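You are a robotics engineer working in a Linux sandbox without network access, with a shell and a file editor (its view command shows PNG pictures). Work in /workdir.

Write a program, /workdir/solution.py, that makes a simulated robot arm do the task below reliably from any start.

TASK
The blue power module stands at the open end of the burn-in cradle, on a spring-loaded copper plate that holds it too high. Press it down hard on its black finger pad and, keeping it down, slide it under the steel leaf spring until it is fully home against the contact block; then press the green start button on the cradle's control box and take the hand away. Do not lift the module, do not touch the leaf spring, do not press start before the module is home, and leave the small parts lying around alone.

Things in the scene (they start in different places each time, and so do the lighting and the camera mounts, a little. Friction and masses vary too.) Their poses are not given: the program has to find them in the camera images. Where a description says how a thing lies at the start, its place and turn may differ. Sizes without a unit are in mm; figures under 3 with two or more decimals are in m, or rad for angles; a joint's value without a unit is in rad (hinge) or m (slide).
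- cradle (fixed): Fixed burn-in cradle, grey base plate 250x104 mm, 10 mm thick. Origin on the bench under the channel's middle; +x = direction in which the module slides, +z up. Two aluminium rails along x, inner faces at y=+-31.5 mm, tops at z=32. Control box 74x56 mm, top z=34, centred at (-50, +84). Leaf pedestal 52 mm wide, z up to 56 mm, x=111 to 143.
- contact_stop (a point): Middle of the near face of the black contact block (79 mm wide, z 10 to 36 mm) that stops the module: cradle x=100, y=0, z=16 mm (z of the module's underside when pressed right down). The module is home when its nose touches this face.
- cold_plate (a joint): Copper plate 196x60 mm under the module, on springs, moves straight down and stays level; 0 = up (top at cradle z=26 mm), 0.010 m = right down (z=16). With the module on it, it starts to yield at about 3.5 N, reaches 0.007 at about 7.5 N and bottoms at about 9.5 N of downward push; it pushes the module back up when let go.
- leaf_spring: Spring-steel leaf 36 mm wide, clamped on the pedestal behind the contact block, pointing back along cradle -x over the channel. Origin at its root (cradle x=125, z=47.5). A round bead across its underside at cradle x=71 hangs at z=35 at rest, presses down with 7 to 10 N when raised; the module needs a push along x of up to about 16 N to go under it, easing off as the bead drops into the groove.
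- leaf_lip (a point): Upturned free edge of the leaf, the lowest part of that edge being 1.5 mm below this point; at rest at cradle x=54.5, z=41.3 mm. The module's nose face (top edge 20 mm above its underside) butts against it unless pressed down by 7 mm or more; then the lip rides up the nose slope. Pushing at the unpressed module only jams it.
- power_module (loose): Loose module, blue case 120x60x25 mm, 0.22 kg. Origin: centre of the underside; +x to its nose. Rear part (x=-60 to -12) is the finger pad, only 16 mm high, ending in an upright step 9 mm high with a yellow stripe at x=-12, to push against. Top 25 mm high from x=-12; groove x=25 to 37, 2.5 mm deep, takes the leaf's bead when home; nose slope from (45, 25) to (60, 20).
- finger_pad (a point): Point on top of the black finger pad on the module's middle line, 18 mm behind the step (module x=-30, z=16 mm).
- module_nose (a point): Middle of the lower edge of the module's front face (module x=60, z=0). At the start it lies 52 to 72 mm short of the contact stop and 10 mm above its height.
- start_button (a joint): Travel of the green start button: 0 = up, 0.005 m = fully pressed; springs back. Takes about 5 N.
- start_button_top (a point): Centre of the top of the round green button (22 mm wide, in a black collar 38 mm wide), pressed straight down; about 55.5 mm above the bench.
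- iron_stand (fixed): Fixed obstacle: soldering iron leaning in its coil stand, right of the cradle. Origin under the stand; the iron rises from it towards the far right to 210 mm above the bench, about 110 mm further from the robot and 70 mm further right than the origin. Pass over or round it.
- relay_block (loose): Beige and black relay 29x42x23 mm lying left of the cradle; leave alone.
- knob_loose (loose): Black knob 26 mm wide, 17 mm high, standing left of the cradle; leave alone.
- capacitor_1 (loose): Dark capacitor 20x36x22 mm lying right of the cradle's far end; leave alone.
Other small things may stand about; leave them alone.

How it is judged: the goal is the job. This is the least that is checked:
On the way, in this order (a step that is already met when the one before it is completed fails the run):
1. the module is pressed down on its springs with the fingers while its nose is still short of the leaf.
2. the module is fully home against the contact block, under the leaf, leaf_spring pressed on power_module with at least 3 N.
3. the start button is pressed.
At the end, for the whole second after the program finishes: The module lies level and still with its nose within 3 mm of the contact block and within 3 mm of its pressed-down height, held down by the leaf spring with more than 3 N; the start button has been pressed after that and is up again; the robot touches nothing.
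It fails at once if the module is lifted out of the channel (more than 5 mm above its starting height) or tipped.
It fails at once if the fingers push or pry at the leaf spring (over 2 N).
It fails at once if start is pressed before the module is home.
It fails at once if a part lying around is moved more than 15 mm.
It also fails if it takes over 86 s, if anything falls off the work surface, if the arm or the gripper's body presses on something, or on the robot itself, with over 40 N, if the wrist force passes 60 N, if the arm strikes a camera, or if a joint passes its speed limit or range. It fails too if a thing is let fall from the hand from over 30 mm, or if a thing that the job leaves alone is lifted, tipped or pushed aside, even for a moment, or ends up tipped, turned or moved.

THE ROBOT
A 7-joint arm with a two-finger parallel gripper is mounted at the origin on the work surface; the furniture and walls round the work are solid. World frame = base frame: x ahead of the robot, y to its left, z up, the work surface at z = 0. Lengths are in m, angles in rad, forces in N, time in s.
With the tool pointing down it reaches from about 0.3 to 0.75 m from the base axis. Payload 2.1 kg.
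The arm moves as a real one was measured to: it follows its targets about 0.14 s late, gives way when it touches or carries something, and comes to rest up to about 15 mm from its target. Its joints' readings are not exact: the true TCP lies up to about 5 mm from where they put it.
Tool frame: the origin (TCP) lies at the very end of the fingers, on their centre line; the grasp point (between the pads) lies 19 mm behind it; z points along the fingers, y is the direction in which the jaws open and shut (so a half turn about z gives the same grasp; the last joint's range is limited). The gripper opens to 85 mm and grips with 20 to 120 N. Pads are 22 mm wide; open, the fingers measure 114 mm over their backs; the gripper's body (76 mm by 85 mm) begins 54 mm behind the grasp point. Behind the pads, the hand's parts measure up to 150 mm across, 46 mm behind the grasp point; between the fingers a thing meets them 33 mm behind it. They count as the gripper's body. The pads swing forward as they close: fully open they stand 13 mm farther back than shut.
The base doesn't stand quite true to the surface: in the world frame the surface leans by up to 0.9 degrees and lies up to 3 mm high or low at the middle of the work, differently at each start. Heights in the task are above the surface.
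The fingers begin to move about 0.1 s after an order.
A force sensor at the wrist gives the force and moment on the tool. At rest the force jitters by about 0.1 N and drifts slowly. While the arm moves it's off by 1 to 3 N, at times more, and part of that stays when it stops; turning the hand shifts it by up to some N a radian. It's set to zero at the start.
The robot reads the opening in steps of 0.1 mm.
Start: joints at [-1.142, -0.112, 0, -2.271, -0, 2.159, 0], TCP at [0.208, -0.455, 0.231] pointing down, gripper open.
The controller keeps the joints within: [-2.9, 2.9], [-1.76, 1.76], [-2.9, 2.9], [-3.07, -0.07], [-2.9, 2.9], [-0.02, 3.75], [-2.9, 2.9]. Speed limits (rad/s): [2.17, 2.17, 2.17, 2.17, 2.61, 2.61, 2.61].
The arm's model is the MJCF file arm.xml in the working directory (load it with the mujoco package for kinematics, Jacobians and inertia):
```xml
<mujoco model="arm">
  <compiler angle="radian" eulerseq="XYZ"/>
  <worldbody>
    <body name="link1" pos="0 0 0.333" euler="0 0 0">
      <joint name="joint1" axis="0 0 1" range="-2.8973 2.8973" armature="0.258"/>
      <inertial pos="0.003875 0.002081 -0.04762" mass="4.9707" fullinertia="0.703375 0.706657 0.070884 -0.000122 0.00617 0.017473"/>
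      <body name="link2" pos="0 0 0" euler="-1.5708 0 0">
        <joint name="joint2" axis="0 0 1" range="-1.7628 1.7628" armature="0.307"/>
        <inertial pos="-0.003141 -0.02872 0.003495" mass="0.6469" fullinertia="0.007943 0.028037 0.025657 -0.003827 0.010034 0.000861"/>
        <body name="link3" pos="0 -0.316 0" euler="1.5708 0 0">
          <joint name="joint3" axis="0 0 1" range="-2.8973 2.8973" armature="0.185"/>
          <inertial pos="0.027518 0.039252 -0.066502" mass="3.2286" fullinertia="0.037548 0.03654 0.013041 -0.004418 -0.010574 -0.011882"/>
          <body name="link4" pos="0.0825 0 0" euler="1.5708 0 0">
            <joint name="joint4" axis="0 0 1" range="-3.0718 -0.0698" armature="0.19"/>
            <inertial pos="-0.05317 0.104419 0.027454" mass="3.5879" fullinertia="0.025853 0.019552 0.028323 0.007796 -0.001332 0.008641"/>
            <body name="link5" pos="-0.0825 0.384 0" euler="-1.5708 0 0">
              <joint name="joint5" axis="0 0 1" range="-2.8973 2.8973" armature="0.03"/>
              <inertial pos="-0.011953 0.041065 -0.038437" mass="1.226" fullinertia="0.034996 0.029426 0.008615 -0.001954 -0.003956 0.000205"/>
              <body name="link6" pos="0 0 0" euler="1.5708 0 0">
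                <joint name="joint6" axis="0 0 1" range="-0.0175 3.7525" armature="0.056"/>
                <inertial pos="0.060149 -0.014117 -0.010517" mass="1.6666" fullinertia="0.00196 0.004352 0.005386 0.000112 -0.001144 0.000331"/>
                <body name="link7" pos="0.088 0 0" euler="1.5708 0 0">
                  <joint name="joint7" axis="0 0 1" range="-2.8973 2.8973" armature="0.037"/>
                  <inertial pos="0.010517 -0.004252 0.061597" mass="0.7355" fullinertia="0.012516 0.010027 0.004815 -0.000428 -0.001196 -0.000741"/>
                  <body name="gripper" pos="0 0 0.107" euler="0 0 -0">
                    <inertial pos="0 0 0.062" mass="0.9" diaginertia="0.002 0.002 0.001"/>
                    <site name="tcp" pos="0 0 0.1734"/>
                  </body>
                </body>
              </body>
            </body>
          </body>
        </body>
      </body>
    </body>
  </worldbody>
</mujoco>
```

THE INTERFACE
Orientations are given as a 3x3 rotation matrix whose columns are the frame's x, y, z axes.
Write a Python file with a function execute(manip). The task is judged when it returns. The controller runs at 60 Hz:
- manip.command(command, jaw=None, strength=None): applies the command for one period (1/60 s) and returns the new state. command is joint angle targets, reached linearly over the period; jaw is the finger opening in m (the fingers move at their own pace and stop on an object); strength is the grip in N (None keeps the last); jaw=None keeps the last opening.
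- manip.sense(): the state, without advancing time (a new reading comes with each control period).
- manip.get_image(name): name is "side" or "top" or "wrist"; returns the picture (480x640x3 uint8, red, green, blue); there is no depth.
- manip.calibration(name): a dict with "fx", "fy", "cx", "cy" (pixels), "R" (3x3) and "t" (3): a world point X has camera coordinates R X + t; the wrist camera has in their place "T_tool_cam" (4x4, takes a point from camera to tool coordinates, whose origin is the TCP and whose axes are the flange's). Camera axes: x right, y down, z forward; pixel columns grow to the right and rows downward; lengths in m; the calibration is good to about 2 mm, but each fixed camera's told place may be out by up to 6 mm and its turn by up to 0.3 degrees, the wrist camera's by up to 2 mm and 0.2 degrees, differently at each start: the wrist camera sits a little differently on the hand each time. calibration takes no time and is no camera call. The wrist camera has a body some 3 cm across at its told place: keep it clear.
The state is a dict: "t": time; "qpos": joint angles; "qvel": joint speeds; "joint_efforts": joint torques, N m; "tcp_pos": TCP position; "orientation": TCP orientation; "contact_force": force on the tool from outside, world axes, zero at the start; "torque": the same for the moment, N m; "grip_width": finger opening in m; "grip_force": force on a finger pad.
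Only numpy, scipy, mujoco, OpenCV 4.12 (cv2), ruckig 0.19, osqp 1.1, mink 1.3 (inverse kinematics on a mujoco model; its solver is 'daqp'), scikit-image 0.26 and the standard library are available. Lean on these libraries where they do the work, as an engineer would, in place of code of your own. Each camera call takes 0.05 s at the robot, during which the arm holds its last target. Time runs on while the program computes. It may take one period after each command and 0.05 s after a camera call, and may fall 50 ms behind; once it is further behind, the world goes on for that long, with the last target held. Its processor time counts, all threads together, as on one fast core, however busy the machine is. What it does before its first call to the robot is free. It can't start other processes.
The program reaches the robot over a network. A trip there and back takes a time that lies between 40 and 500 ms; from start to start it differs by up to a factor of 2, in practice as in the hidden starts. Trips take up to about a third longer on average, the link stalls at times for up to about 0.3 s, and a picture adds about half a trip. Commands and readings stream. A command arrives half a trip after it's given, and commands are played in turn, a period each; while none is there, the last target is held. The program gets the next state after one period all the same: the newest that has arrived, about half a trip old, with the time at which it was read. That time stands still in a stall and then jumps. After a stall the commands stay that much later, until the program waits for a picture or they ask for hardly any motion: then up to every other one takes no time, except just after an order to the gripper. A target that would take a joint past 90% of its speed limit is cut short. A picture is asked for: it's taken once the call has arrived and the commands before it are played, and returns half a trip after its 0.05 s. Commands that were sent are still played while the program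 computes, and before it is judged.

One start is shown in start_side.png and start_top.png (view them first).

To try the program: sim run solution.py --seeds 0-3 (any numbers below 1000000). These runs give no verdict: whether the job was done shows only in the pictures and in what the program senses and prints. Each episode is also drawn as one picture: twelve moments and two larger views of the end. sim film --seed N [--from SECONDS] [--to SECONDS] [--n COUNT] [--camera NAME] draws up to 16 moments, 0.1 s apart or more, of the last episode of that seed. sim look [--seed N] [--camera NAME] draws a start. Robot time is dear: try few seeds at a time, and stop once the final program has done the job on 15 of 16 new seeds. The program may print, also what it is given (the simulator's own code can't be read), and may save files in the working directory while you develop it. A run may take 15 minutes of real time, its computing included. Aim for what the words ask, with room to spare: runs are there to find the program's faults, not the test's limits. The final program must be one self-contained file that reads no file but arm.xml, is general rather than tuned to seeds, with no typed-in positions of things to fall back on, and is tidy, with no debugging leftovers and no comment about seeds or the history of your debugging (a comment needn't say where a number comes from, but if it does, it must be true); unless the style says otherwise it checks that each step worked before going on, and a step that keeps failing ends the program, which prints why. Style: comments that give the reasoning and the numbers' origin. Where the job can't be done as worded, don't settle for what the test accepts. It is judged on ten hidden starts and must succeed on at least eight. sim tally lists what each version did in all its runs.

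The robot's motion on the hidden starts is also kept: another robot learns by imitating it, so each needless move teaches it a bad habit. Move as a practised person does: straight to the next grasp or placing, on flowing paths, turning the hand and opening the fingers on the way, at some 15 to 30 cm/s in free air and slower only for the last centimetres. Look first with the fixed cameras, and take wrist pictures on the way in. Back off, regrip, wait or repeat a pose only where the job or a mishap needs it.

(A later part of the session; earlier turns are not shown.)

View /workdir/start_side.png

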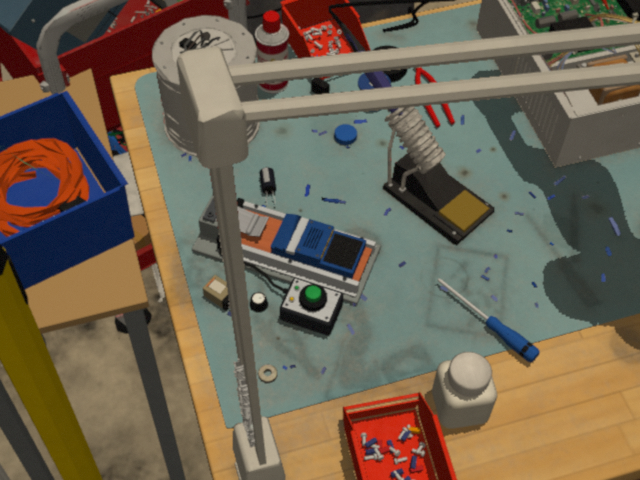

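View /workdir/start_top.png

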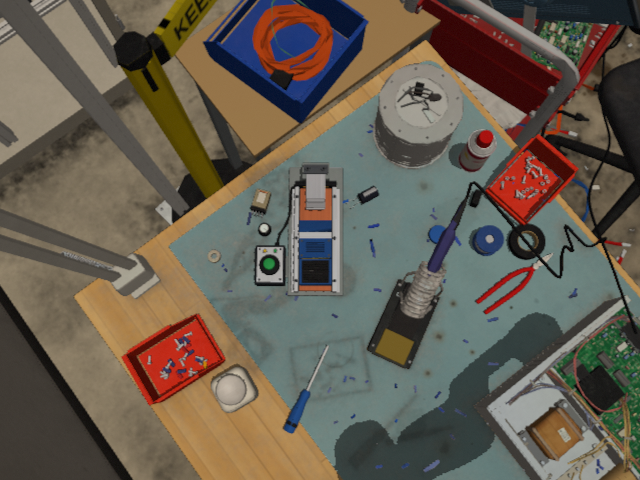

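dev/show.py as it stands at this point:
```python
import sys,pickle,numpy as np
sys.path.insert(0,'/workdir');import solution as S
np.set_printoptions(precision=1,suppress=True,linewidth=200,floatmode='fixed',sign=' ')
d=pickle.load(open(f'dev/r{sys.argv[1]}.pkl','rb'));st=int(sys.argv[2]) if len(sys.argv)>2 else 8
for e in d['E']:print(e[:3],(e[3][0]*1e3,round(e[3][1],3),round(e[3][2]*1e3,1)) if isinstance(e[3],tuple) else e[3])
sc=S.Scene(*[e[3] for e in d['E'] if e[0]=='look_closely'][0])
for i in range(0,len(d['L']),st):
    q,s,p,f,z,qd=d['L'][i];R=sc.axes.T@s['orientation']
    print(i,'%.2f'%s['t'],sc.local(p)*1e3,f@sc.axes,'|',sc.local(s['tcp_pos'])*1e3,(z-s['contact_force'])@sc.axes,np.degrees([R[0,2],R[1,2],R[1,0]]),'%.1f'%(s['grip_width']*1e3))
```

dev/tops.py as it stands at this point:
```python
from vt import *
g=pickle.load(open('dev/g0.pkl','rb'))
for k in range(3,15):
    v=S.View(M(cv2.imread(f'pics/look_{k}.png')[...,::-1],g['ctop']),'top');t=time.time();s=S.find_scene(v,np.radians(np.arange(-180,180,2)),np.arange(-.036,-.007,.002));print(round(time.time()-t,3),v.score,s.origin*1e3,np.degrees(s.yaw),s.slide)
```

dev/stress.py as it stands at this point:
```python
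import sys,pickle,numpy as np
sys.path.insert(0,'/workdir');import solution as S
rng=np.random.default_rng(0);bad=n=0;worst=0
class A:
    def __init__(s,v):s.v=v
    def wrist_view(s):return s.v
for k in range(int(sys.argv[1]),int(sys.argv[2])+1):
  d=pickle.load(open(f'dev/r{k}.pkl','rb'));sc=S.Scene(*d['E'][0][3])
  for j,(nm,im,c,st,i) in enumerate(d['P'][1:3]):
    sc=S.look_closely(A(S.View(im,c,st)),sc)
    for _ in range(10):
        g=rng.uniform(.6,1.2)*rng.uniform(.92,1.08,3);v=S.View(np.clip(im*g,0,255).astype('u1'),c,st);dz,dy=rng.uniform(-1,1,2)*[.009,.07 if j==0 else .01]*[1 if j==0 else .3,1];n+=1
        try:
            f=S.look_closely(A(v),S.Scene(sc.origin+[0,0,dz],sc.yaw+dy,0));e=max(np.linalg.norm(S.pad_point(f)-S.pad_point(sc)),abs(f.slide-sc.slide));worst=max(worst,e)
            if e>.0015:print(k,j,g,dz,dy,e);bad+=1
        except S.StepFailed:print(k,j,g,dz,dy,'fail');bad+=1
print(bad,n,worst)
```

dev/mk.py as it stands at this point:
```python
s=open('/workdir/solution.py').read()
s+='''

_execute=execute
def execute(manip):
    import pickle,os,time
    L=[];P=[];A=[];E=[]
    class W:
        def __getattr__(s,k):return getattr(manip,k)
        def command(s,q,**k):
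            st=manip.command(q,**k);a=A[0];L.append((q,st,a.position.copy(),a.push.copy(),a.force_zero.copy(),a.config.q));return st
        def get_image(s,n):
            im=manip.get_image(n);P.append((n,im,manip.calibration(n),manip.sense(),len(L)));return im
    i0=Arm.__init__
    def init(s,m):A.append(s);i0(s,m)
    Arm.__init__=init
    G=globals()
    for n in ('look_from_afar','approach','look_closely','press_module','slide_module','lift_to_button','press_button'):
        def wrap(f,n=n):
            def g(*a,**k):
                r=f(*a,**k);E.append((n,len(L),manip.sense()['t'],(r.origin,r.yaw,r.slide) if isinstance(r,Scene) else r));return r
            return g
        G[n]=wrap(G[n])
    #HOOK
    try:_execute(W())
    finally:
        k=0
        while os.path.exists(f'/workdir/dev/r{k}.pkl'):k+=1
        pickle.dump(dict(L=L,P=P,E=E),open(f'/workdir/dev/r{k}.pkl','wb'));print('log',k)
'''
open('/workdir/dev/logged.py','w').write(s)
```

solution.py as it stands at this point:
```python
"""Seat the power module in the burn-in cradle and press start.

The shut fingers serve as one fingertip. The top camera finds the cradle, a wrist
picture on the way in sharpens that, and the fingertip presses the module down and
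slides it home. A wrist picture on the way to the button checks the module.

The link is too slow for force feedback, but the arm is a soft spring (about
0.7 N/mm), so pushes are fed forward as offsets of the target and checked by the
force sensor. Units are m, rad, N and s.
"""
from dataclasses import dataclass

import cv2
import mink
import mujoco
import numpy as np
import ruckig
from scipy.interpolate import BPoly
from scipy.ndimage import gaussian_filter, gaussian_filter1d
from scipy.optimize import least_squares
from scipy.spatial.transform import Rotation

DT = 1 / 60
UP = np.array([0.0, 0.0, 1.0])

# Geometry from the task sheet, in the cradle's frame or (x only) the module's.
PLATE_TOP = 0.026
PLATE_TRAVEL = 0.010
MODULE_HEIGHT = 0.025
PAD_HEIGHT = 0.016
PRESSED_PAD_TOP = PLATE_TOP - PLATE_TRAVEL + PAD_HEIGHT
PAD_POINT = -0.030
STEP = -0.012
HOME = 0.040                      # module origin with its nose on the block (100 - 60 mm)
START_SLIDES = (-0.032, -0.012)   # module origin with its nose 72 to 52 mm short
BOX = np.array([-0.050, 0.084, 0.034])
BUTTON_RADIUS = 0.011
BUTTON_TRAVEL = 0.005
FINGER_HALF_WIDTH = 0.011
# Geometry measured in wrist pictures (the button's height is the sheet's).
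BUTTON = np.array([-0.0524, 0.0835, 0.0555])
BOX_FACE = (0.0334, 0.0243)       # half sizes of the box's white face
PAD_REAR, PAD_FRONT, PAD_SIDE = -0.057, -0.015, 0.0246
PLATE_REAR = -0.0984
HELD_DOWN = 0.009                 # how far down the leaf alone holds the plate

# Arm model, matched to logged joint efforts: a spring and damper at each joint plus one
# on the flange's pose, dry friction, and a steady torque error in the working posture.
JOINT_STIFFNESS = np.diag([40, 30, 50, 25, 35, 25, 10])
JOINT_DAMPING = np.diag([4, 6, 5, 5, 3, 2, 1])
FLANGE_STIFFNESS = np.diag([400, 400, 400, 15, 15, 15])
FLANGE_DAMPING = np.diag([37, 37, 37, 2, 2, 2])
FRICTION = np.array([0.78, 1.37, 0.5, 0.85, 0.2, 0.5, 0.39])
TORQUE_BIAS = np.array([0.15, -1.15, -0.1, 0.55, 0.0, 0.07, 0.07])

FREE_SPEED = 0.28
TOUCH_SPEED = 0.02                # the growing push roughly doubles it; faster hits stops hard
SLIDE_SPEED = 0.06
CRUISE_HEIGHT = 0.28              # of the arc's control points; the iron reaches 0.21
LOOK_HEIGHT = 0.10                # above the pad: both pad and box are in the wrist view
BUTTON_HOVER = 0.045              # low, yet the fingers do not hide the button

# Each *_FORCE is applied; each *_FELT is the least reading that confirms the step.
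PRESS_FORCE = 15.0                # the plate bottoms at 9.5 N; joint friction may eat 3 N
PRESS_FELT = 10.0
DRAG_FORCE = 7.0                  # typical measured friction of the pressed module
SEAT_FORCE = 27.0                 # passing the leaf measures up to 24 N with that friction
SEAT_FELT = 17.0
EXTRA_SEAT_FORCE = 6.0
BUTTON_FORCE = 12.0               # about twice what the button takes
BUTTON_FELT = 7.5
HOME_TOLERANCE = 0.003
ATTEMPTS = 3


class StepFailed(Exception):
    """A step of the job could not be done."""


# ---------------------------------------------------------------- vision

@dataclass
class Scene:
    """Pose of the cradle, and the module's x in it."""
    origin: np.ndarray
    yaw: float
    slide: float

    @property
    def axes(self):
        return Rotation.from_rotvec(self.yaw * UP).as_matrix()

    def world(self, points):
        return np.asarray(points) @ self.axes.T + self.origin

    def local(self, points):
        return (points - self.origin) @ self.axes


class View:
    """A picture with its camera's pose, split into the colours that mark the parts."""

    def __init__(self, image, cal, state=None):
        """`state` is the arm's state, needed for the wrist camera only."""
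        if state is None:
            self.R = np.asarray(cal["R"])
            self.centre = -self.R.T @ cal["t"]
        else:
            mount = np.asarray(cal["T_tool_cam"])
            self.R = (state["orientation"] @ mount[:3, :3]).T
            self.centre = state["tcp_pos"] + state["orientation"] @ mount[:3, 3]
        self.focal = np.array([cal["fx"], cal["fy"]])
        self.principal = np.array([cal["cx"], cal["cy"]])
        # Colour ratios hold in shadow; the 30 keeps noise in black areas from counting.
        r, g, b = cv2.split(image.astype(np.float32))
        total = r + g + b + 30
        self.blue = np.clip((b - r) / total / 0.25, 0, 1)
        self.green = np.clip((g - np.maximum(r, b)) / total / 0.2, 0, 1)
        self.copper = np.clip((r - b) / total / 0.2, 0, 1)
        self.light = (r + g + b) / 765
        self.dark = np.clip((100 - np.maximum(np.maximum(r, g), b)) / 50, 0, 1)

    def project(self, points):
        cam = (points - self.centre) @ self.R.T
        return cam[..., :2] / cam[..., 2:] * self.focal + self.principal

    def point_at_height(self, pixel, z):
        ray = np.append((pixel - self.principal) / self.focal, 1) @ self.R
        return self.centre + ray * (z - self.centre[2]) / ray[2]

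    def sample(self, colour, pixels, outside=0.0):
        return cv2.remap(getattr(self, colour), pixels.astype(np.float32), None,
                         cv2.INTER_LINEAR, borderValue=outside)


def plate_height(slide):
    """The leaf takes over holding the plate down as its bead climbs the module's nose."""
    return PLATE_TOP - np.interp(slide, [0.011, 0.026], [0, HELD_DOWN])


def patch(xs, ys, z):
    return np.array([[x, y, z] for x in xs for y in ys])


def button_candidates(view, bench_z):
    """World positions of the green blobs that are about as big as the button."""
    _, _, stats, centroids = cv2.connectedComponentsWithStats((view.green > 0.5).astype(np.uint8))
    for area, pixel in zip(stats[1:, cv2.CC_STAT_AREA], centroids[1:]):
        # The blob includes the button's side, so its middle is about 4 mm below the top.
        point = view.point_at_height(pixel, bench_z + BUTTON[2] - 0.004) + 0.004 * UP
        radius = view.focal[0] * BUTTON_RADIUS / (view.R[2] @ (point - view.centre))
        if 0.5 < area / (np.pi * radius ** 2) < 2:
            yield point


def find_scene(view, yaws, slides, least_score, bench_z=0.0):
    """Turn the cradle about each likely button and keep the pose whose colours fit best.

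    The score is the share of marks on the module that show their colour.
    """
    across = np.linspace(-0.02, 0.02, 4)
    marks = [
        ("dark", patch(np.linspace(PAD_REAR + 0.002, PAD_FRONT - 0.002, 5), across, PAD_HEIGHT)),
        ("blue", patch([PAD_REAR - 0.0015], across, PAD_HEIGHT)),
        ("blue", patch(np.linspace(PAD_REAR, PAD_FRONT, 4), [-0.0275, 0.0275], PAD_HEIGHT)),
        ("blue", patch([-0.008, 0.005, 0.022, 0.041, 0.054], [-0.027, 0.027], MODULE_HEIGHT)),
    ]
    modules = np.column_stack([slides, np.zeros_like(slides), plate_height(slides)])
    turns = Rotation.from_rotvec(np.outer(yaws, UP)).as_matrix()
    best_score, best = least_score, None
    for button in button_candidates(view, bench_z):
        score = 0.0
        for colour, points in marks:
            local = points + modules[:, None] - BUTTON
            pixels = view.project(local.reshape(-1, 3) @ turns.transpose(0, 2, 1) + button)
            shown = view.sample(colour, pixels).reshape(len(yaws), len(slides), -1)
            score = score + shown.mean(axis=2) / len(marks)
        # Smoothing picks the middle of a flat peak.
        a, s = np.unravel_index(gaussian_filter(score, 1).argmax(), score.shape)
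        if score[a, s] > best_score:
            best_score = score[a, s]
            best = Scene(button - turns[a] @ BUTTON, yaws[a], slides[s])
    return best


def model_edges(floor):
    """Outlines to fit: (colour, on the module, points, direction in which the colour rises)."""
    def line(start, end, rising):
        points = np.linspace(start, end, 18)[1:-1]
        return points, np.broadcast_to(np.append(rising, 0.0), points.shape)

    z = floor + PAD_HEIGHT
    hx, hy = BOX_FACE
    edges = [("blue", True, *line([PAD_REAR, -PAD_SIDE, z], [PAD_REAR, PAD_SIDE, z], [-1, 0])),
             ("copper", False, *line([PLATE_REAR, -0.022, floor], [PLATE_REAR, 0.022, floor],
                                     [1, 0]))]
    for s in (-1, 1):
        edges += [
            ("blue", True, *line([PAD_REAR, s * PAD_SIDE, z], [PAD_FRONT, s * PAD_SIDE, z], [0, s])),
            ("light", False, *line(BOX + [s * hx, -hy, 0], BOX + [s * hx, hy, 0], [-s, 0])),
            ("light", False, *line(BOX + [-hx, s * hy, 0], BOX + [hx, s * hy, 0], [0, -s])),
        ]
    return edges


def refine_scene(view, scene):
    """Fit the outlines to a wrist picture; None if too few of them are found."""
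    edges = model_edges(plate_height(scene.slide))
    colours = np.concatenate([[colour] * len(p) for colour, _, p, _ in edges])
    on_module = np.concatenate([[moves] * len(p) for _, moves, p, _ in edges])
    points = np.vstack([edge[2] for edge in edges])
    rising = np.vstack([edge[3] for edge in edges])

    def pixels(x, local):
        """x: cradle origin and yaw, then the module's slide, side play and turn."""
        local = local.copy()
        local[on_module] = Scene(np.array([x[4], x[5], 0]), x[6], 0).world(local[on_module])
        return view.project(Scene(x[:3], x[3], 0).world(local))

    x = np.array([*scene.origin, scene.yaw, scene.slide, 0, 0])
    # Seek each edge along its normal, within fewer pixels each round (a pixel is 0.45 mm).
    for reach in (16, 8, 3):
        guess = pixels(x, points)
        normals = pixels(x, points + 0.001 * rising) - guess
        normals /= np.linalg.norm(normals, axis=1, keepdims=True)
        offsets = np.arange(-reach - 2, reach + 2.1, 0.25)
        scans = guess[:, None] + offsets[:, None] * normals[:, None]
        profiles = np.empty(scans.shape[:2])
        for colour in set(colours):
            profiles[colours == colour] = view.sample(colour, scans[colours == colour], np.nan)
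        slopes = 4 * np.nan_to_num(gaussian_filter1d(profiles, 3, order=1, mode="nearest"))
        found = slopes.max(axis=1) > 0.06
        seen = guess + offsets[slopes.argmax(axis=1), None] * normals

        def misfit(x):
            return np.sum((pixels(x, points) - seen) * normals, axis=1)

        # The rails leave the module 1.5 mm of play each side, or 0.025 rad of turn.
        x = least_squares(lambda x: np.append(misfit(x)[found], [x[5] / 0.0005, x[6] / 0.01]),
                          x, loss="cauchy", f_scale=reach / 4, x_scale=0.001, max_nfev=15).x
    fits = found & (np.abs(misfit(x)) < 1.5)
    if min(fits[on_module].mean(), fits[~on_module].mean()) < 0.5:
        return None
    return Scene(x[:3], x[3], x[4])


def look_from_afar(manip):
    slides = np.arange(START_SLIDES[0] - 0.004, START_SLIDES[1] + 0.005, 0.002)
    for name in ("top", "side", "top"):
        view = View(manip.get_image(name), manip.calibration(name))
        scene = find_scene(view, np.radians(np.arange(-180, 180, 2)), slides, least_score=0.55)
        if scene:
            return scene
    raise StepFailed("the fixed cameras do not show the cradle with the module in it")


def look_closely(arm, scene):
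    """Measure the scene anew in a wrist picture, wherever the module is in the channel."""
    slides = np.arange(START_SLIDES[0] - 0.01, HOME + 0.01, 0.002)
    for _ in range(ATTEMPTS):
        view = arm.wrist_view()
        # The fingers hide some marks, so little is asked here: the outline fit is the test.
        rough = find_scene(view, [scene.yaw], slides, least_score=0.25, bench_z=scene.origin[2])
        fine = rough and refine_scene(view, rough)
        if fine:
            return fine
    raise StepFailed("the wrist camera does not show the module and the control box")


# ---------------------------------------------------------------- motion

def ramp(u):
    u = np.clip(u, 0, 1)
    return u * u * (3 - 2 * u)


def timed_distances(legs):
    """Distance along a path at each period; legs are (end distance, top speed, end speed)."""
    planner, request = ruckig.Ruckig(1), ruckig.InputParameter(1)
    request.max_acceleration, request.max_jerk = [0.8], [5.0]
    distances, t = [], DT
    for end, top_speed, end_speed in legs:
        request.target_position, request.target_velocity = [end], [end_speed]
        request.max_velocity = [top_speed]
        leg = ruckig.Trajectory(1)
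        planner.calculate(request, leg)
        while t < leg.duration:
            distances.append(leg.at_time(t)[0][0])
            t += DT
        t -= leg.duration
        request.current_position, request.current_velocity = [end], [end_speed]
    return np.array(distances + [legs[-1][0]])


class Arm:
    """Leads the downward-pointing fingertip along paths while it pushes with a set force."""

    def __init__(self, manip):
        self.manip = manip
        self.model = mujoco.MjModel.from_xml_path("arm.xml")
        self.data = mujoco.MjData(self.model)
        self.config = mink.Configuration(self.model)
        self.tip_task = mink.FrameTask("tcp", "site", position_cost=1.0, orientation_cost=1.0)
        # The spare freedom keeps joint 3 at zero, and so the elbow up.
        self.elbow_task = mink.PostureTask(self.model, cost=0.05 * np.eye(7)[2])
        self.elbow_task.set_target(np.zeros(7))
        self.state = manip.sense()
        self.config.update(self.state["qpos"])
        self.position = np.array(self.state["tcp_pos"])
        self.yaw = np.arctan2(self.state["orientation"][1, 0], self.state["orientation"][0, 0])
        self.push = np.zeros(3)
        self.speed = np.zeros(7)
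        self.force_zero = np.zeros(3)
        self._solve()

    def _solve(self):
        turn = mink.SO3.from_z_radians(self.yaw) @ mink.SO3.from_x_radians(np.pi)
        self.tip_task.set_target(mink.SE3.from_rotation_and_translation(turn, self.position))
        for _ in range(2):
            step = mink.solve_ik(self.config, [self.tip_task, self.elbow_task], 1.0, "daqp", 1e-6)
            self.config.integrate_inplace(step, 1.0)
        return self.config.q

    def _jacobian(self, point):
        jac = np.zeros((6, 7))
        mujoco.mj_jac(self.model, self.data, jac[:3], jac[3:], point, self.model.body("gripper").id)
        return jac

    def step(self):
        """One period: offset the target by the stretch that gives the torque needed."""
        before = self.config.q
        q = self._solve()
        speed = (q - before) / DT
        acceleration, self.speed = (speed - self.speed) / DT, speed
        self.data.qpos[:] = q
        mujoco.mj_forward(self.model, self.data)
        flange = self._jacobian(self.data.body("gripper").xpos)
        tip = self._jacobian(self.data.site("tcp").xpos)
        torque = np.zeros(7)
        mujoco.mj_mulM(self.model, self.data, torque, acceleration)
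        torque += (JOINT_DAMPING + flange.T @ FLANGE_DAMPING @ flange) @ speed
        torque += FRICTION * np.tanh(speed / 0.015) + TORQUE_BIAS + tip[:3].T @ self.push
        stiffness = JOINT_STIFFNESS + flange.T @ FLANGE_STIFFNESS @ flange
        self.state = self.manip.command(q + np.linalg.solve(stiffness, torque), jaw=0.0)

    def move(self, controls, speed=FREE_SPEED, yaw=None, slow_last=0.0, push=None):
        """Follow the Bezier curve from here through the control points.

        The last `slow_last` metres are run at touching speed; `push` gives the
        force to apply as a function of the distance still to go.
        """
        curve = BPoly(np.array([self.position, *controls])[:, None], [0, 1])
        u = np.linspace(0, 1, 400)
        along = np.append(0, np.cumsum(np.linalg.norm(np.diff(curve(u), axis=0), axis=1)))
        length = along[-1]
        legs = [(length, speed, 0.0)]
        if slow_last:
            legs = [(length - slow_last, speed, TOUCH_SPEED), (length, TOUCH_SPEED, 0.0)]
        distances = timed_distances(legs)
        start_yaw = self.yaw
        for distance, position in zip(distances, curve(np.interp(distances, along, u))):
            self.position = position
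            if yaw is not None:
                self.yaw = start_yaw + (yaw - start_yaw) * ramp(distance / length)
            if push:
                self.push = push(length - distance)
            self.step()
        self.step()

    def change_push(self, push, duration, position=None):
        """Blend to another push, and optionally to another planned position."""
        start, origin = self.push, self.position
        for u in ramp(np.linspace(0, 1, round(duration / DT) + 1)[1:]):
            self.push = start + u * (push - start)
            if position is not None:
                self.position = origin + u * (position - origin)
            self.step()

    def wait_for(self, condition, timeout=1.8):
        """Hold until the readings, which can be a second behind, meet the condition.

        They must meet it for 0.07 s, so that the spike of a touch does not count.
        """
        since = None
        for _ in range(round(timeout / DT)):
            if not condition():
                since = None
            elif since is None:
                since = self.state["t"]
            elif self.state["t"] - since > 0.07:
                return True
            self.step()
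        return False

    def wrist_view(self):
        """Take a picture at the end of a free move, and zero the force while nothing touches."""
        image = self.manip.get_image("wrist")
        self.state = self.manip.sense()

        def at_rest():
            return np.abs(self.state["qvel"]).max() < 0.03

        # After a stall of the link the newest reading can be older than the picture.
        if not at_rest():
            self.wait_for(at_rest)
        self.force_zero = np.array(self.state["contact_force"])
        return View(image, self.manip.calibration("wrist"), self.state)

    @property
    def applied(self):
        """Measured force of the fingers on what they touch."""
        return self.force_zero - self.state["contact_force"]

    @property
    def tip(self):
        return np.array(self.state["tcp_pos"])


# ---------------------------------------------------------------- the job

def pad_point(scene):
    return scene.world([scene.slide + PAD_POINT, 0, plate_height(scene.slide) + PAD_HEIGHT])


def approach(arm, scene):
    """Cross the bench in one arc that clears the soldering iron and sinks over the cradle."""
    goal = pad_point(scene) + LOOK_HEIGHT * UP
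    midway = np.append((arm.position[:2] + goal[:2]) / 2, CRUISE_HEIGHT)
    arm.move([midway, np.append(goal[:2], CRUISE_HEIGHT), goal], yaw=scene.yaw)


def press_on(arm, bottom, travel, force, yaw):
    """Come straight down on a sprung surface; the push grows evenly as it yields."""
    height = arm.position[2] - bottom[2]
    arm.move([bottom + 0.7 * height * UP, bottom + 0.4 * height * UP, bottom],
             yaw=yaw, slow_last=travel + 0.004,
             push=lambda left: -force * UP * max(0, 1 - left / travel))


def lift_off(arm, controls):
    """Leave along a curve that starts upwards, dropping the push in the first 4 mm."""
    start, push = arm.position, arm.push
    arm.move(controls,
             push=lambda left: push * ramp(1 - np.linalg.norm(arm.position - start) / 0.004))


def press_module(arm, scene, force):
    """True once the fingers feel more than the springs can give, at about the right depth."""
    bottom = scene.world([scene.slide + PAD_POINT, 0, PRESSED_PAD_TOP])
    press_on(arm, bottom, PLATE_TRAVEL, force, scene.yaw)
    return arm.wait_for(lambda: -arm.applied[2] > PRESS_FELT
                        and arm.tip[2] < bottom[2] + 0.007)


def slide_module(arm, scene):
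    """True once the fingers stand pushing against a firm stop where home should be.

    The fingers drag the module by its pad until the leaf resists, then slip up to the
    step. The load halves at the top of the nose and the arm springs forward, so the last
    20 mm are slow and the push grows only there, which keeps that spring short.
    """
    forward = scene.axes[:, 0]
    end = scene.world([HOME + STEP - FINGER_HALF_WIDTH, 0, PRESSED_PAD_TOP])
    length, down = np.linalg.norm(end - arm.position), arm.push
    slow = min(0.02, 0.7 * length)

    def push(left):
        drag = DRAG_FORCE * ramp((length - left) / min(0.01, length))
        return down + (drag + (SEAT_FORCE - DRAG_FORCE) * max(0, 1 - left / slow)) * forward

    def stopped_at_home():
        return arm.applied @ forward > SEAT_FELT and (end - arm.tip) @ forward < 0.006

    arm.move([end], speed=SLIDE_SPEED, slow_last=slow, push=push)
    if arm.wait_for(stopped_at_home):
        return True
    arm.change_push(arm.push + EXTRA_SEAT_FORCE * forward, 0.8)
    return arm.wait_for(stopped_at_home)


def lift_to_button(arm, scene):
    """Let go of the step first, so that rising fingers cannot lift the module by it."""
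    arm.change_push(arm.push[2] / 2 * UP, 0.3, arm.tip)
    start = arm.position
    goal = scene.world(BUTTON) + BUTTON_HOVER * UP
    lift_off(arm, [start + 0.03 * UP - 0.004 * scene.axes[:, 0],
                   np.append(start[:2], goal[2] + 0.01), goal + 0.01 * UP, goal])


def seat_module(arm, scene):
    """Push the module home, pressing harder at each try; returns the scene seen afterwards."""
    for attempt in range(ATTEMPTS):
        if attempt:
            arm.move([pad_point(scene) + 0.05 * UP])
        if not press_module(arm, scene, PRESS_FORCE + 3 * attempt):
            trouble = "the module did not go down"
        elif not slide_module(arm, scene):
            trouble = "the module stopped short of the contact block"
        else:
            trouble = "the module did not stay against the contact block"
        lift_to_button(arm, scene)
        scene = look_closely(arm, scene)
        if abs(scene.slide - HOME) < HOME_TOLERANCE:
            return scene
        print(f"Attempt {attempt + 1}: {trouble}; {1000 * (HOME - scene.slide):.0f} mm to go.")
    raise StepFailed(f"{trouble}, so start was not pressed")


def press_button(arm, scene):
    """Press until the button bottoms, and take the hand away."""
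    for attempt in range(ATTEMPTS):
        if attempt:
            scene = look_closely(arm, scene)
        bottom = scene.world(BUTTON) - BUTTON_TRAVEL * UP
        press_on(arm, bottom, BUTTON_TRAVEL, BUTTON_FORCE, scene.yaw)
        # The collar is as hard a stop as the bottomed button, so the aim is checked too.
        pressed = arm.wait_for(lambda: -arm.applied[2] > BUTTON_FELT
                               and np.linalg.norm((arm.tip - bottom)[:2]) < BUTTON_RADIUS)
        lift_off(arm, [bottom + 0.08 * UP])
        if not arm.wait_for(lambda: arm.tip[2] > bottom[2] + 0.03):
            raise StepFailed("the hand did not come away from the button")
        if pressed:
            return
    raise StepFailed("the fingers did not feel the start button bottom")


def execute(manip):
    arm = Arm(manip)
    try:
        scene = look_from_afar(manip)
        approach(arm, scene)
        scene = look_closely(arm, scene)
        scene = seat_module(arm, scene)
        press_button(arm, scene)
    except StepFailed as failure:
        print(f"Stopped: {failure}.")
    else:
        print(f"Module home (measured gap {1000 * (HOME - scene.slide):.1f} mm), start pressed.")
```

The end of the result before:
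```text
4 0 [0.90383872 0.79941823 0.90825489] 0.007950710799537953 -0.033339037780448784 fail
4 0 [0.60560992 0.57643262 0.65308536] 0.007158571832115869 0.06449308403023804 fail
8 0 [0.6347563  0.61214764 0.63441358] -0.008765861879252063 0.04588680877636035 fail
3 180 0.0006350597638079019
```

```bash
cd /workdir; cat > dev/s2.py <<'E'
import sys,pickle,numpy as np,cv2
sys.path.insert(0,'/workdir');import solution as S
o=[]
for k,g,dz,dy in ((4,[.904,.799,.908],.008,-.033),(4,[.606,.576,.653],.007,.064),(8,[.635,.612,.634],-.0088,.046)):
    d=pickle.load(open(f'dev/r{k}.pkl','rb'));sc=S.Scene(*d['E'][2][3]);nm,im,c,st,i=d['P'][1];v=S.View((im*g).astype('u1'),c,st)
    r=S.find_scene(v,[sc.yaw+dy],np.arange(-.042,.05,.002),.1,sc.origin[2]+dz);print(sc,r,len(list(S.button_candidates(v,0))),r and S.refine_scene(v,r))
    o.append(np.vstack([(im*g).astype('u1')[...,::-1],(np.dstack([v.blue,v.green,v.dark])*255).astype('u1')]))
cv2.imwrite('dev/m.png',np.hstack(o))
E
python dev/s2.py
```

View /workdir/dev/m.png

```text
Scene(origin=array([ 0.50471506,  0.08903472, -0.00180047]), yaw=np.float64(-0.2621460628391829), slide=np.float64(-0.01885225874237893)) None 0 None
Scene(origin=array([ 0.50471506,  0.08903472, -0.00180047]), yaw=np.float64(-0.2621460628391829), slide=np.float64(-0.01885225874237893)) None 0 None
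Scene(origin=array([0.47281848, 0.11818736, 0.00498199]), yaw=np.float64(-0.10490164283059819), slide=np.float64(-0.011843023527379749)) Scene(origin=array([ 0.47967908,  0.12443813, -0.00381801]), yaw=np.float64(-0.05890164283059819), slide=np.float64(0.044000000000000074)) 1 None
```

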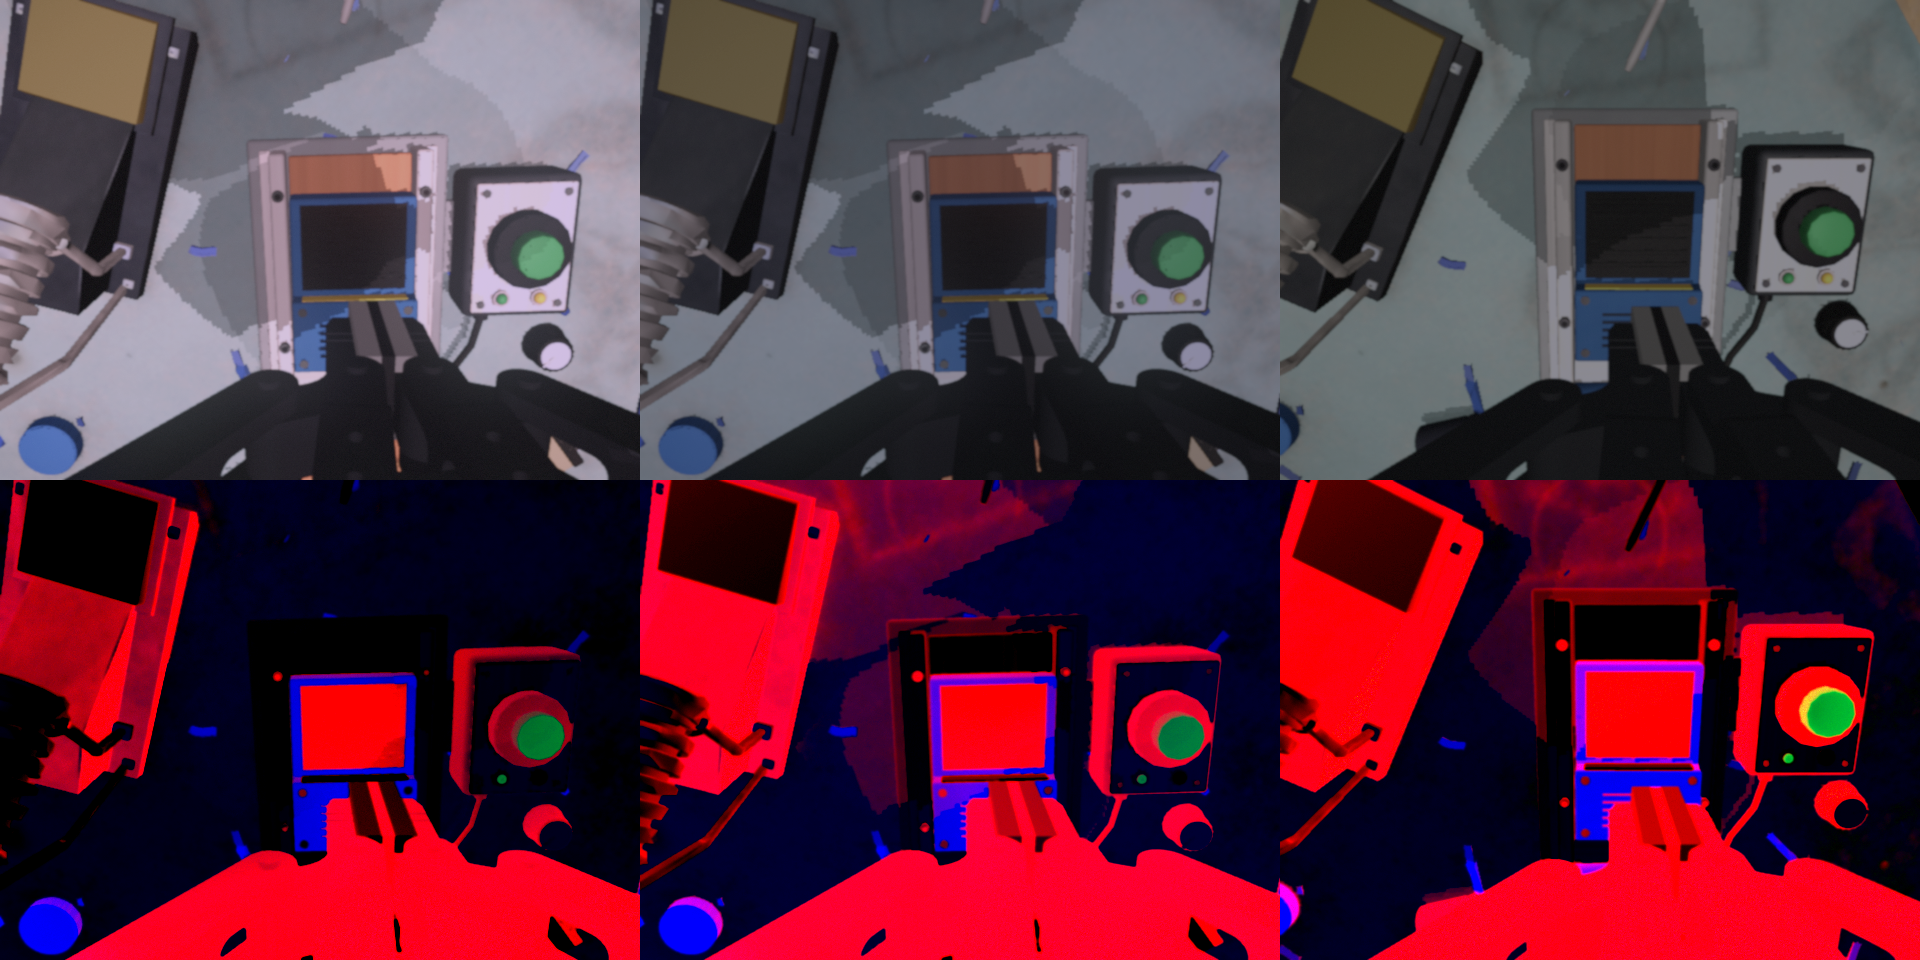

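```bash
cd /workdir; python - <<'E'
s=open('solution.py').read()
def rep(a,b):
    global s
    assert a in s,a
    s=s.replace(a,b)
rep("self.green = np.clip((g - np.maximum(r, b)) / total / 0.2, 0, 1)","self.green = (g - np.maximum(r, b)) / total > 0.06")
rep("cv2.connectedComponentsWithStats((view.green > 0.5).astype(np.uint8))","cv2.connectedComponentsWithStats(view.green.astype(np.uint8))")
rep('''def look_closely(arm, scene):
    """Measure the scene anew in a wrist picture, wherever the module is in the channel."""
    slides = np.arange(START_SLIDES[0] - 0.01, HOME + 0.01, 0.002)
''','''def look_closely(arm, scene, slide_range):
    """Measure the scene anew in a wrist picture, seeking the module about the given range."""
    slides = np.arange(slide_range[0] - 0.008, slide_range[1] + 0.009, 0.002)
''')
rep('''        scene = look_closely(arm, scene)
        if abs''','''        scene = look_closely(arm, scene, (START_SLIDES[0], HOME))
        if abs''')
rep('''            scene = look_closely(arm, scene)
''','''            scene = look_closely(arm, scene, (HOME, HOME))
''')
rep("scene = look_closely(arm, scene)\n","scene = look_closely(arm, scene, START_SLIDES)\n")
open('solution.py','w').write(s)
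E
sed -i 's/,st)),sc)$/,st)),sc,(-.032,(-.012,.04)[j]))/; s/sc.yaw+dy,0));/sc.yaw+dy,0),(-.032,(-.012,.04)[j]));/; s/range(10)/range(25)/' dev/stress.py; python dev/stress.py 0 8
cat > dev/tops.py <<'E'
import sys,pickle,numpy as np,cv2,time
sys.path.insert(0,'/workdir');import solution as S
g=pickle.load(open('dev/g0.pkl','rb'));rng=np.random.default_rng(1)
for k in range(3,15):
    im=cv2.imread(f'pics/look_{k}.png')[...,::-1];o=[];t=time.time()
    for i in range(10):
        G=rng.uniform(.7,1.2)*rng.uniform(.94,1.06,3) if i else 1
        v=S.View(np.clip(im*G,0,255).astype('u1'),g['ctop']);s=S.find_scene(v,np.radians(np.arange(-180,180,2)),np.arange(-.036,-.007,.002),.55);o.append([*S.pad_point(s)[:2]*1e3,np.degrees(s.yaw)] if s else [np.nan]*3)
        if not i:n=len(list(S.button_candidates(v,0)))
    print(k,n,round((time.time()-t)/10,2),np.round(o[0],1),np.ptp(o,axis=0).round(1))
E
python dev/tops.py
```

```text
0 450 0.0013822682088929948
3 4 0.12 [504.4 131.4 -12. ] [0.2 0.2 0. ]
4 7 0.15 [466.2 123.7   0. ] [0.1 0.1 0. ]
5 3 0.07 [444.3 114.5 -12. ] [0.2 0.1 0. ]
6 2 0.07 [479.6 138.8  -8. ] [0. 0. 0.]
7 5 0.11 [453.9 140.9  -8. ] [0.2 0.3 0. ]
8 4 0.13 [472.7 173.7 -10. ] [0.3 0.2 0. ]
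9 2 0.1 [431.1 152.   10. ] [0.1 0.3 0. ]
10 2 0.1 [474.2 158.3   2. ] [0.1 0.2 0. ]
11 8 0.15 [457. 197.  -6.] [0.1 0.2 0. ]
12 6 0.14 [439.5 174.4 -18. ] [0.2 0.2 0. ]
13 4 0.11 [456.5 215.2 -14. ] [0.1 0.1 0. ]
14 7 0.15 [514.5  95.  -10. ] [0.3 0.2 0. ]
```

```bash
cd /workdir; python dev/mk.py; python - <<'E'
s=open('dev/logged.py').read()
s=s.replace('''    #HOOK
''','''    pm,sm=G['press_module'],G['slide_module'];n=[0]
    def p(a,sc,f):
        n[0]+=1;return pm(a,sc,2.0 if n[0]==1 else 15.0)
    def sl(a,sc):
        G['SEAT_FORCE'],G['EXTRA_SEAT_FORCE']=(7.,0.) if n[0]==2 else (27.,6.)
        if n[0]==2:G['DRAG_FORCE']=G['SEAT_FORCE']=2.
        else:G['DRAG_FORCE']=7.
        return sm(a,sc)
    G['press_module'],G['slide_module']=p,sl
''')
open('dev/fault.py','w').write(s)
E
sim run dev/fault.py --seeds 4; python dev/show.py 9 24
```

```text
seed 4: ran (30.52 s)
  peaks (forces smoothed over 0.04 s; joint_speed as a share of its limit): {'wrist_N': 38.1, 'joint_speed': 0.34}
  printed:
    Attempt 1: the module did not go down; 59 mm to go.
    Attempt 2: the module stopped short of the contact block; 34 mm to go.
    Module home (measured gap -0.1 mm), start pressed.
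    log 9
seed 4 drawn, picture: /workdir/pics/film_13_4.png
1 run
('look_from_afar', 0, 0.3833) (array([ 494.6,   86.2,    0.0]), np.float64(-0.279), np.float64(-20.0))
('approach', 173, 3.2583) None
('look_closely', 173, 3.9) (array([ 504.2,   87.9,    2.4]), np.float64(-0.25), np.float64(-19.5))
('press_module', 378, 7.3333) False
('lift_to_button', 456, 8.6083) None
('look_closely', 456, 9.2833) (array([ 504.4,   88.0,    2.9]), np.float64(-0.25), np.float64(-19.5))
('press_module', 611, 11.85) True
('slide_module', 997, 18.3) False
('lift_to_button', 1076, 19.6083) None
('look_closely', 1076, 20.2417) (array([504.1,  87.8,  -0.6]), np.float64(-0.26), np.float64(5.8))
('press_module', 1221, 22.6583) True
('slide_module', 1332, 24.5167) True
('lift_to_button', 1414, 25.875) None
('look_closely', 1414, 26.4917) (array([ 504.4,   88.0,    2.3]), np.float64(-0.252), np.float64(40.1))
('press_button', 1554, 28.8) None
0 0.40 [-152.9 -599.1  228.6] [ 0.0  0.0  0.0] | [-152.9 -599.1  228.6] [ 0.0  0.0 -0.1] [ -0.0   0.0 -44.6] 85.4
24 0.82 [-145.9 -554.2  235.6] [ 0.0  0.0  0.0] | [-152.9 -599.1  228.6] [-0.0 -0.3 -0.0] [ -0.0   0.0 -44.6] 85.4
48 1.23 [-128.6 -445.1  249.2] [ 0.0  0.0  0.0] | [-145.1 -560.1  233.8] [-0.3  1.1  0.3] [ -0.0   0.1 -44.2] 30.9
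72 1.55 [-111.2 -334.8  257.2] [ 0.0  0.0  0.0] | [-131.2 -471.7  247.1] [-0.3  0.9  0.9] [  0.0  -0.0 -41.2] 0.0
96 2.02 [ -93.8 -224.2  256.9] [ 0.0  0.0  0.0] | [-111.7 -342.0  256.6] [ 0.1  0.6 -0.8] [ -0.0  -0.0 -31.8] 0.0
120 2.40 [ -76.5 -114.7  241.9] [ 0.0  0.0  0.0] | [ -95.8 -239.0  257.0] [-1.7  0.9  1.7] [ -0.0  -0.0 -21.6] 0.0
144 2.83 [-61.5 -19.2 189.7] [ 0.0  0.0  0.0] | [ -77.8 -128.4  244.3] [-2.6 -0.2 -0.5] [  0.0  -0.0 -10.5] 0.0
168 3.19 [-58.9  -2.6 139.7] [ 0.0  0.0  0.0] | [-63.2 -36.7 206.2] [-3.9 -0.5 -1.3] [-0.0 -0.0 -3.6] 0.0
192 4.22 [-53.3  -1.0 114.0] [ 0.0  0.0  0.0] | [-58.2  -3.2 138.8] [-0.3  0.1 -0.2] [-0.1 -0.1 -1.7] 0.0
216 4.56 [-49.6  -0.0  48.9] [ 0.0  0.0  0.0] | [-57.0  -2.6 134.5] [ 0.6 -0.6 -0.6] [-0.0 -0.0 -1.7] 0.0
240 5.05 [-49.5  -0.0  40.1] [ 0.0  0.0 -0.4] | [-49.4   1.3  50.6] [-0.2 -0.6  1.9] [-0.1 -0.1 -0.1] 0.0
264 5.43 [-49.5  -0.0  32.2] [ 0.0  0.0 -2.0] | [-48.9   1.5  44.8] [ 1.6  0.5 -3.7] [-0.0 -0.0 -0.1] 0.0
288 5.84 [-49.5   0.0  32.0] [ 0.0  0.0 -2.0] | [-49.0   1.5  39.1] [ 2.3  0.6 -7.0] [-0.0 -0.0 -0.1] 0.0
312 6.26 [-49.5   0.0  32.0] [ 0.0  0.0 -2.0] | [-49.0   1.5  38.3] [ 2.5  0.7 -7.4] [-0.0 -0.0 -0.1] 0.0
336 6.59 [-49.5   0.0  32.0] [ 0.0  0.0 -2.0] | [-49.0   1.5  38.3] [ 2.6  0.6 -7.4] [-0.0 -0.0 -0.1] 0.0
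360 7.05 [-49.5   0.0  32.0] [ 0.0  0.0 -2.0] | [-49.0   1.5  38.3] [ 2.5  0.6 -7.5] [-0.0 -0.0 -0.1] 0.0
384 7.45 [-49.4   0.5  34.1] [ 0.0  0.0 -1.7] | [-49.0   1.5  38.3] [ 2.6  0.9 -7.4] [-0.0 -0.0 -0.1] 0.0
408 7.86 [-49.9   1.6  46.5] [ 0.0  0.0  0.0] | [-49.0   1.5  38.7] [ 1.9  0.4 -6.4] [-0.0 -0.0 -0.1] 0.0
432 8.24 [-51.5  54.8 104.3] [ 0.0  0.0  0.0] | [-48.9   1.5  45.0] [ 0.2  0.4 -1.3] [-0.0 -0.0 -0.1] 0.0
456 9.30 [-52.4  83.5 100.5] [ 0.0  0.0  0.0] | [-51.7  82.9  99.6] [ 0.3  0.1 -0.1] [-0.1 -0.1 -0.1] 0.0
480 9.71 [-50.9  41.2  96.5] [ 0.0  0.0  0.0] | [-51.7  82.9  99.6] [ 0.1  0.1 -0.4] [-0.1 -0.1 -0.1] 0.0
504 10.05 [-49.4   0.2  92.5] [ 0.0  0.0  0.0] | [-50.7  49.5  96.6] [ 2.0  0.6  0.1] [-0.1 -0.1 -0.0] 0.0
528 10.50 [-49.4   0.2  65.2] [ 0.0  0.0  0.0] | [-49.0   1.1  92.1] [ 0.4 -0.4 -0.5] [-0.1 -0.0  0.1] 0.0
552 10.91 [-49.4   0.2  43.9] [ 0.0  0.0  0.0] | [-49.3   0.9  65.9] [ 0.7  0.3 -0.1] [-0.1 -0.0  0.0] 0.0
576 11.28 [-49.4   0.2  35.9] [  0.0   0.0 -10.0] | [-48.8   1.2  44.9] [ 1.5  0.4 -3.4] [-0.0 -0.0  0.0] 0.0
600 11.70 [-49.4   0.2  32.5] [  0.0   0.0 -15.0] | [-49.1   1.0  37.3] [ 0.0 -1.2 -7.9] [-0.1 -0.0  0.0] 0.0
624 12.07 [-42.0   0.2  32.5] [  1.7  -0.0 -15.0] | [-49.2   1.0  34.8] [  3.5   0.9 -20.0] [-0.1 -0.0  0.1] 0.0
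648 12.49 [-18.0   0.2  32.5] [  2.0  -0.0 -15.0] | [-48.8   1.0  34.9] [  9.3  -0.1 -20.1] [-0.7 -0.4  0.2] 0.0
672 12.91 [-1.1  0.2 32.5] [  2.0  -0.0 -15.0] | [-33.2   0.6  34.9] [  8.8  -0.1 -19.2] [-1.2 -0.6  0.2] 0.0
696 13.20 [  6.9   0.2  32.5] [  2.0  -0.0 -15.0] | [-21.6   0.2  34.9] [ 11.0  -0.5 -20.1] [-1.8 -0.8  0.3] -0.0
720 13.70 [ 14.9   0.2  32.5] [  2.0  -0.0 -15.0] | [-16.9   0.1  34.9] [ 14.2  -1.1 -20.5] [-2.3 -1.0  0.2] -0.0
744 14.07 [ 17.1   0.2  32.5] [  2.0  -0.0 -15.0] | [-16.7   0.1  35.0] [ 17.1  -1.1 -22.8] [-3.0 -1.4  0.3] -0.0
768 14.50 [ 17.1   0.2  32.5] [  2.0  -0.0 -15.0] | [-16.6   0.1  35.1] [ 17.5  -0.6 -22.3] [-3.3 -1.5  0.3] -0.0
792 14.88 [ 17.1   0.2  32.5] [  2.0  -0.0 -15.0] | [-16.6   0.1  35.1] [ 17.4  -0.7 -22.3] [-3.3 -1.5  0.3] -0.0
816 15.26 [ 17.1   0.2  32.5] [  2.0  -0.0 -15.0] | [-16.6   0.1  35.1] [ 17.4  -0.6 -22.2] [-3.3 -1.5  0.3] -0.0
840 15.68 [ 17.1   0.2  32.5] [  2.0  -0.0 -15.0] | [-16.6   0.1  35.1] [ 17.3  -0.6 -22.3] [-3.3 -1.5  0.3] -0.0
864 16.11 [ 17.1   0.2  32.5] [  2.0  -0.0 -15.0] | [-16.6   0.1  35.1] [ 17.4  -0.7 -22.2] [-3.3 -1.5  0.3] -0.0
888 16.48 [ 17.1   0.2  32.5] [  2.0  -0.0 -15.0] | [-16.6   0.1  35.1] [ 17.5  -0.6 -22.3] [-3.3 -1.5  0.3] -0.0
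912 16.89 [ 17.1   0.2  32.5] [  2.0  -0.0 -15.0] | [-16.6   0.1  35.1] [ 17.4  -0.5 -22.3] [-3.3 -1.5  0.3] -0.0
936 17.28 [ 17.1   0.2  32.5] [  2.0  -0.0 -15.0] | [-16.6   0.1  35.1] [ 17.4  -0.8 -22.6] [-3.3 -1.5  0.3] -0.0
960 17.72 [ 17.1   0.2  32.5] [  2.0  -0.0 -15.0] | [-16.6   0.1  35.1] [ 17.4  -0.7 -22.5] [-3.3 -1.5  0.3] -0.0
984 18.10 [ 17.1   0.2  32.5] [  2.0  -0.0 -15.0] | [-16.6   0.1  35.1] [ 17.5  -0.5 -22.3] [-3.3 -1.5  0.3] -0.0
1008 18.47 [-7.9  0.1 34.4] [ 0.5 -0.0 -9.4] | [-16.6   0.1  35.1] [ 17.4  -0.7 -22.3] [-3.3 -1.5  0.3] -0.0
1032 18.88 [-18.6   1.2  55.1] [ 0.0  0.0  0.0] | [-17.4   0.1  34.9] [  1.1   0.9 -11.7] [-2.5 -1.1  0.3] -0.0
1056 19.29 [-45.3  67.0 105.6] [ 0.0  0.0  0.0] | [-17.2   0.2  42.5] [-0.7  0.6  1.8] [-0.1 -0.0  0.0] 0.0
1080 20.32 [-52.1  83.2 101.0] [ 0.0  0.0  0.0] | [-51.9  83.3 100.2] [-0.2 -0.1 -0.5] [-0.1 -0.0 -0.1] 0.0
1104 20.73 [-34.4  30.1  93.4] [ 0.0  0.0  0.0] | [-51.5  82.5 100.1] [ 0.3 -0.8 -0.7] [-0.1 -0.1 -0.1] 0.0
1128 21.10 [-24.4   0.1  89.0] [ 0.0  0.0  0.0] | [-38.0  41.9  94.4] [ 0.8 -0.3 -0.8] [-0.1 -0.0 -0.1] 0.0
1152 21.53 [-24.4   0.1  55.4] [ 0.0  0.0  0.0] | [-24.0   1.5  88.5] [ 0.1 -0.0 -0.1] [-0.1 -0.0  0.0] 0.0
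1176 21.93 [-24.4   0.1  39.4] [ 0.0  0.0  0.0] | [-24.3   1.4  62.9] [ 1.5 -0.2 -1.4] [-0.1 -0.0 -0.1] 0.0
1200 22.27 [-24.4   0.1  31.4] [  0.0   0.0 -11.5] | [-24.1   1.5  41.4] [-0.2 -0.1 -0.0] [-0.0 -0.0 -0.3] 0.0
1224 22.73 [-24.1   0.1  29.1] [  0.0  -0.0 -15.0] | [-24.3   1.4  34.8] [  3.5   1.0 -15.4] [-0.0  0.0 -0.3] 0.0
1248 23.10 [-4.4 -0.1 29.1] [  7.0  -0.1 -15.0] | [-24.4   1.3  34.6] [  3.3   0.9 -20.9] [-0.1 -0.0 -0.3] 0.0
1272 23.52 [ 3.7 -0.1 29.1] [ 13.9  -0.1 -15.0] | [-16.3   1.4  34.9] [ 14.7  -0.4 -21.5] [-1.1 -0.5 -0.3] -0.0
1296 23.93 [11.7 -0.2 29.1] [ 21.9  -0.2 -15.0] | [-11.4   1.6  35.1] [ 22.2   0.1 -20.6] [-1.3 -0.6 -0.4] -0.0
1320 24.33 [16.8 -0.3 29.1] [ 27.0  -0.3 -15.0] | [  5.7   1.8  35.0] [ 18.4  -1.0 -13.6] [-0.6 -0.2 -0.7] -0.0
1344 24.69 [ 17.5   1.2  33.9] [ 5.1 -0.0 -8.9] | [ 17.7   1.6  35.1] [ 28.5  -1.1 -19.7] [-0.1 -0.0 -0.7] 0.0
1368 25.09 [ 14.7   3.3  57.9] [ 0.0  0.0  0.0] | [ 16.9   1.5  34.9] [ 9.8 -0.6 -8.5] [-0.2 -0.1 -0.7] -0.0
1392 25.52 [-37.5  66.9 102.3] [ 0.0  0.0  0.0] | [ 16.0   2.6  52.8] [-1.1  2.0  1.9] [-0.1 -0.0 -0.6] 0.0
1416 26.54 [-51.7  83.9  97.4] [ 0.0  0.0  0.0] | [-51.3  83.3  97.1] [-0.2 -0.0 -0.3] [-0.1 -0.0 -0.7] 0.0
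1440 26.96 [-52.1  83.8  64.6] [ 0.0  0.0  0.0] | [-51.3  83.3  97.0] [-0.2 -0.0 -0.8] [-0.1 -0.0 -0.7] 0.0
1464 27.33 [-52.1  83.8  54.3] [ 0.0  0.0 -2.8] | [-51.5  83.1  63.1] [-1.1 -0.5  1.4] [-0.1 -0.0 -0.3] 0.0
1488 27.75 [-52.1  83.8  50.5] [  0.0   0.0 -12.0] | [-51.4  83.2  56.2] [-0.0  0.3 -4.1] [-0.1 -0.1 -0.3] 0.0
1512 28.16 [-52.1  83.8  58.8] [ 0.0  0.0  0.0] | [-51.5  83.1  53.1] [  2.0   1.3 -15.6] [-0.1 -0.1 -0.3] 0.0
1536 28.55 [-52.1  83.8 124.2] [ 0.0  0.0  0.0] | [-51.2  83.3  61.2] [-0.1 -0.4  1.0] [-0.1 -0.0 -0.3] 0.0
```

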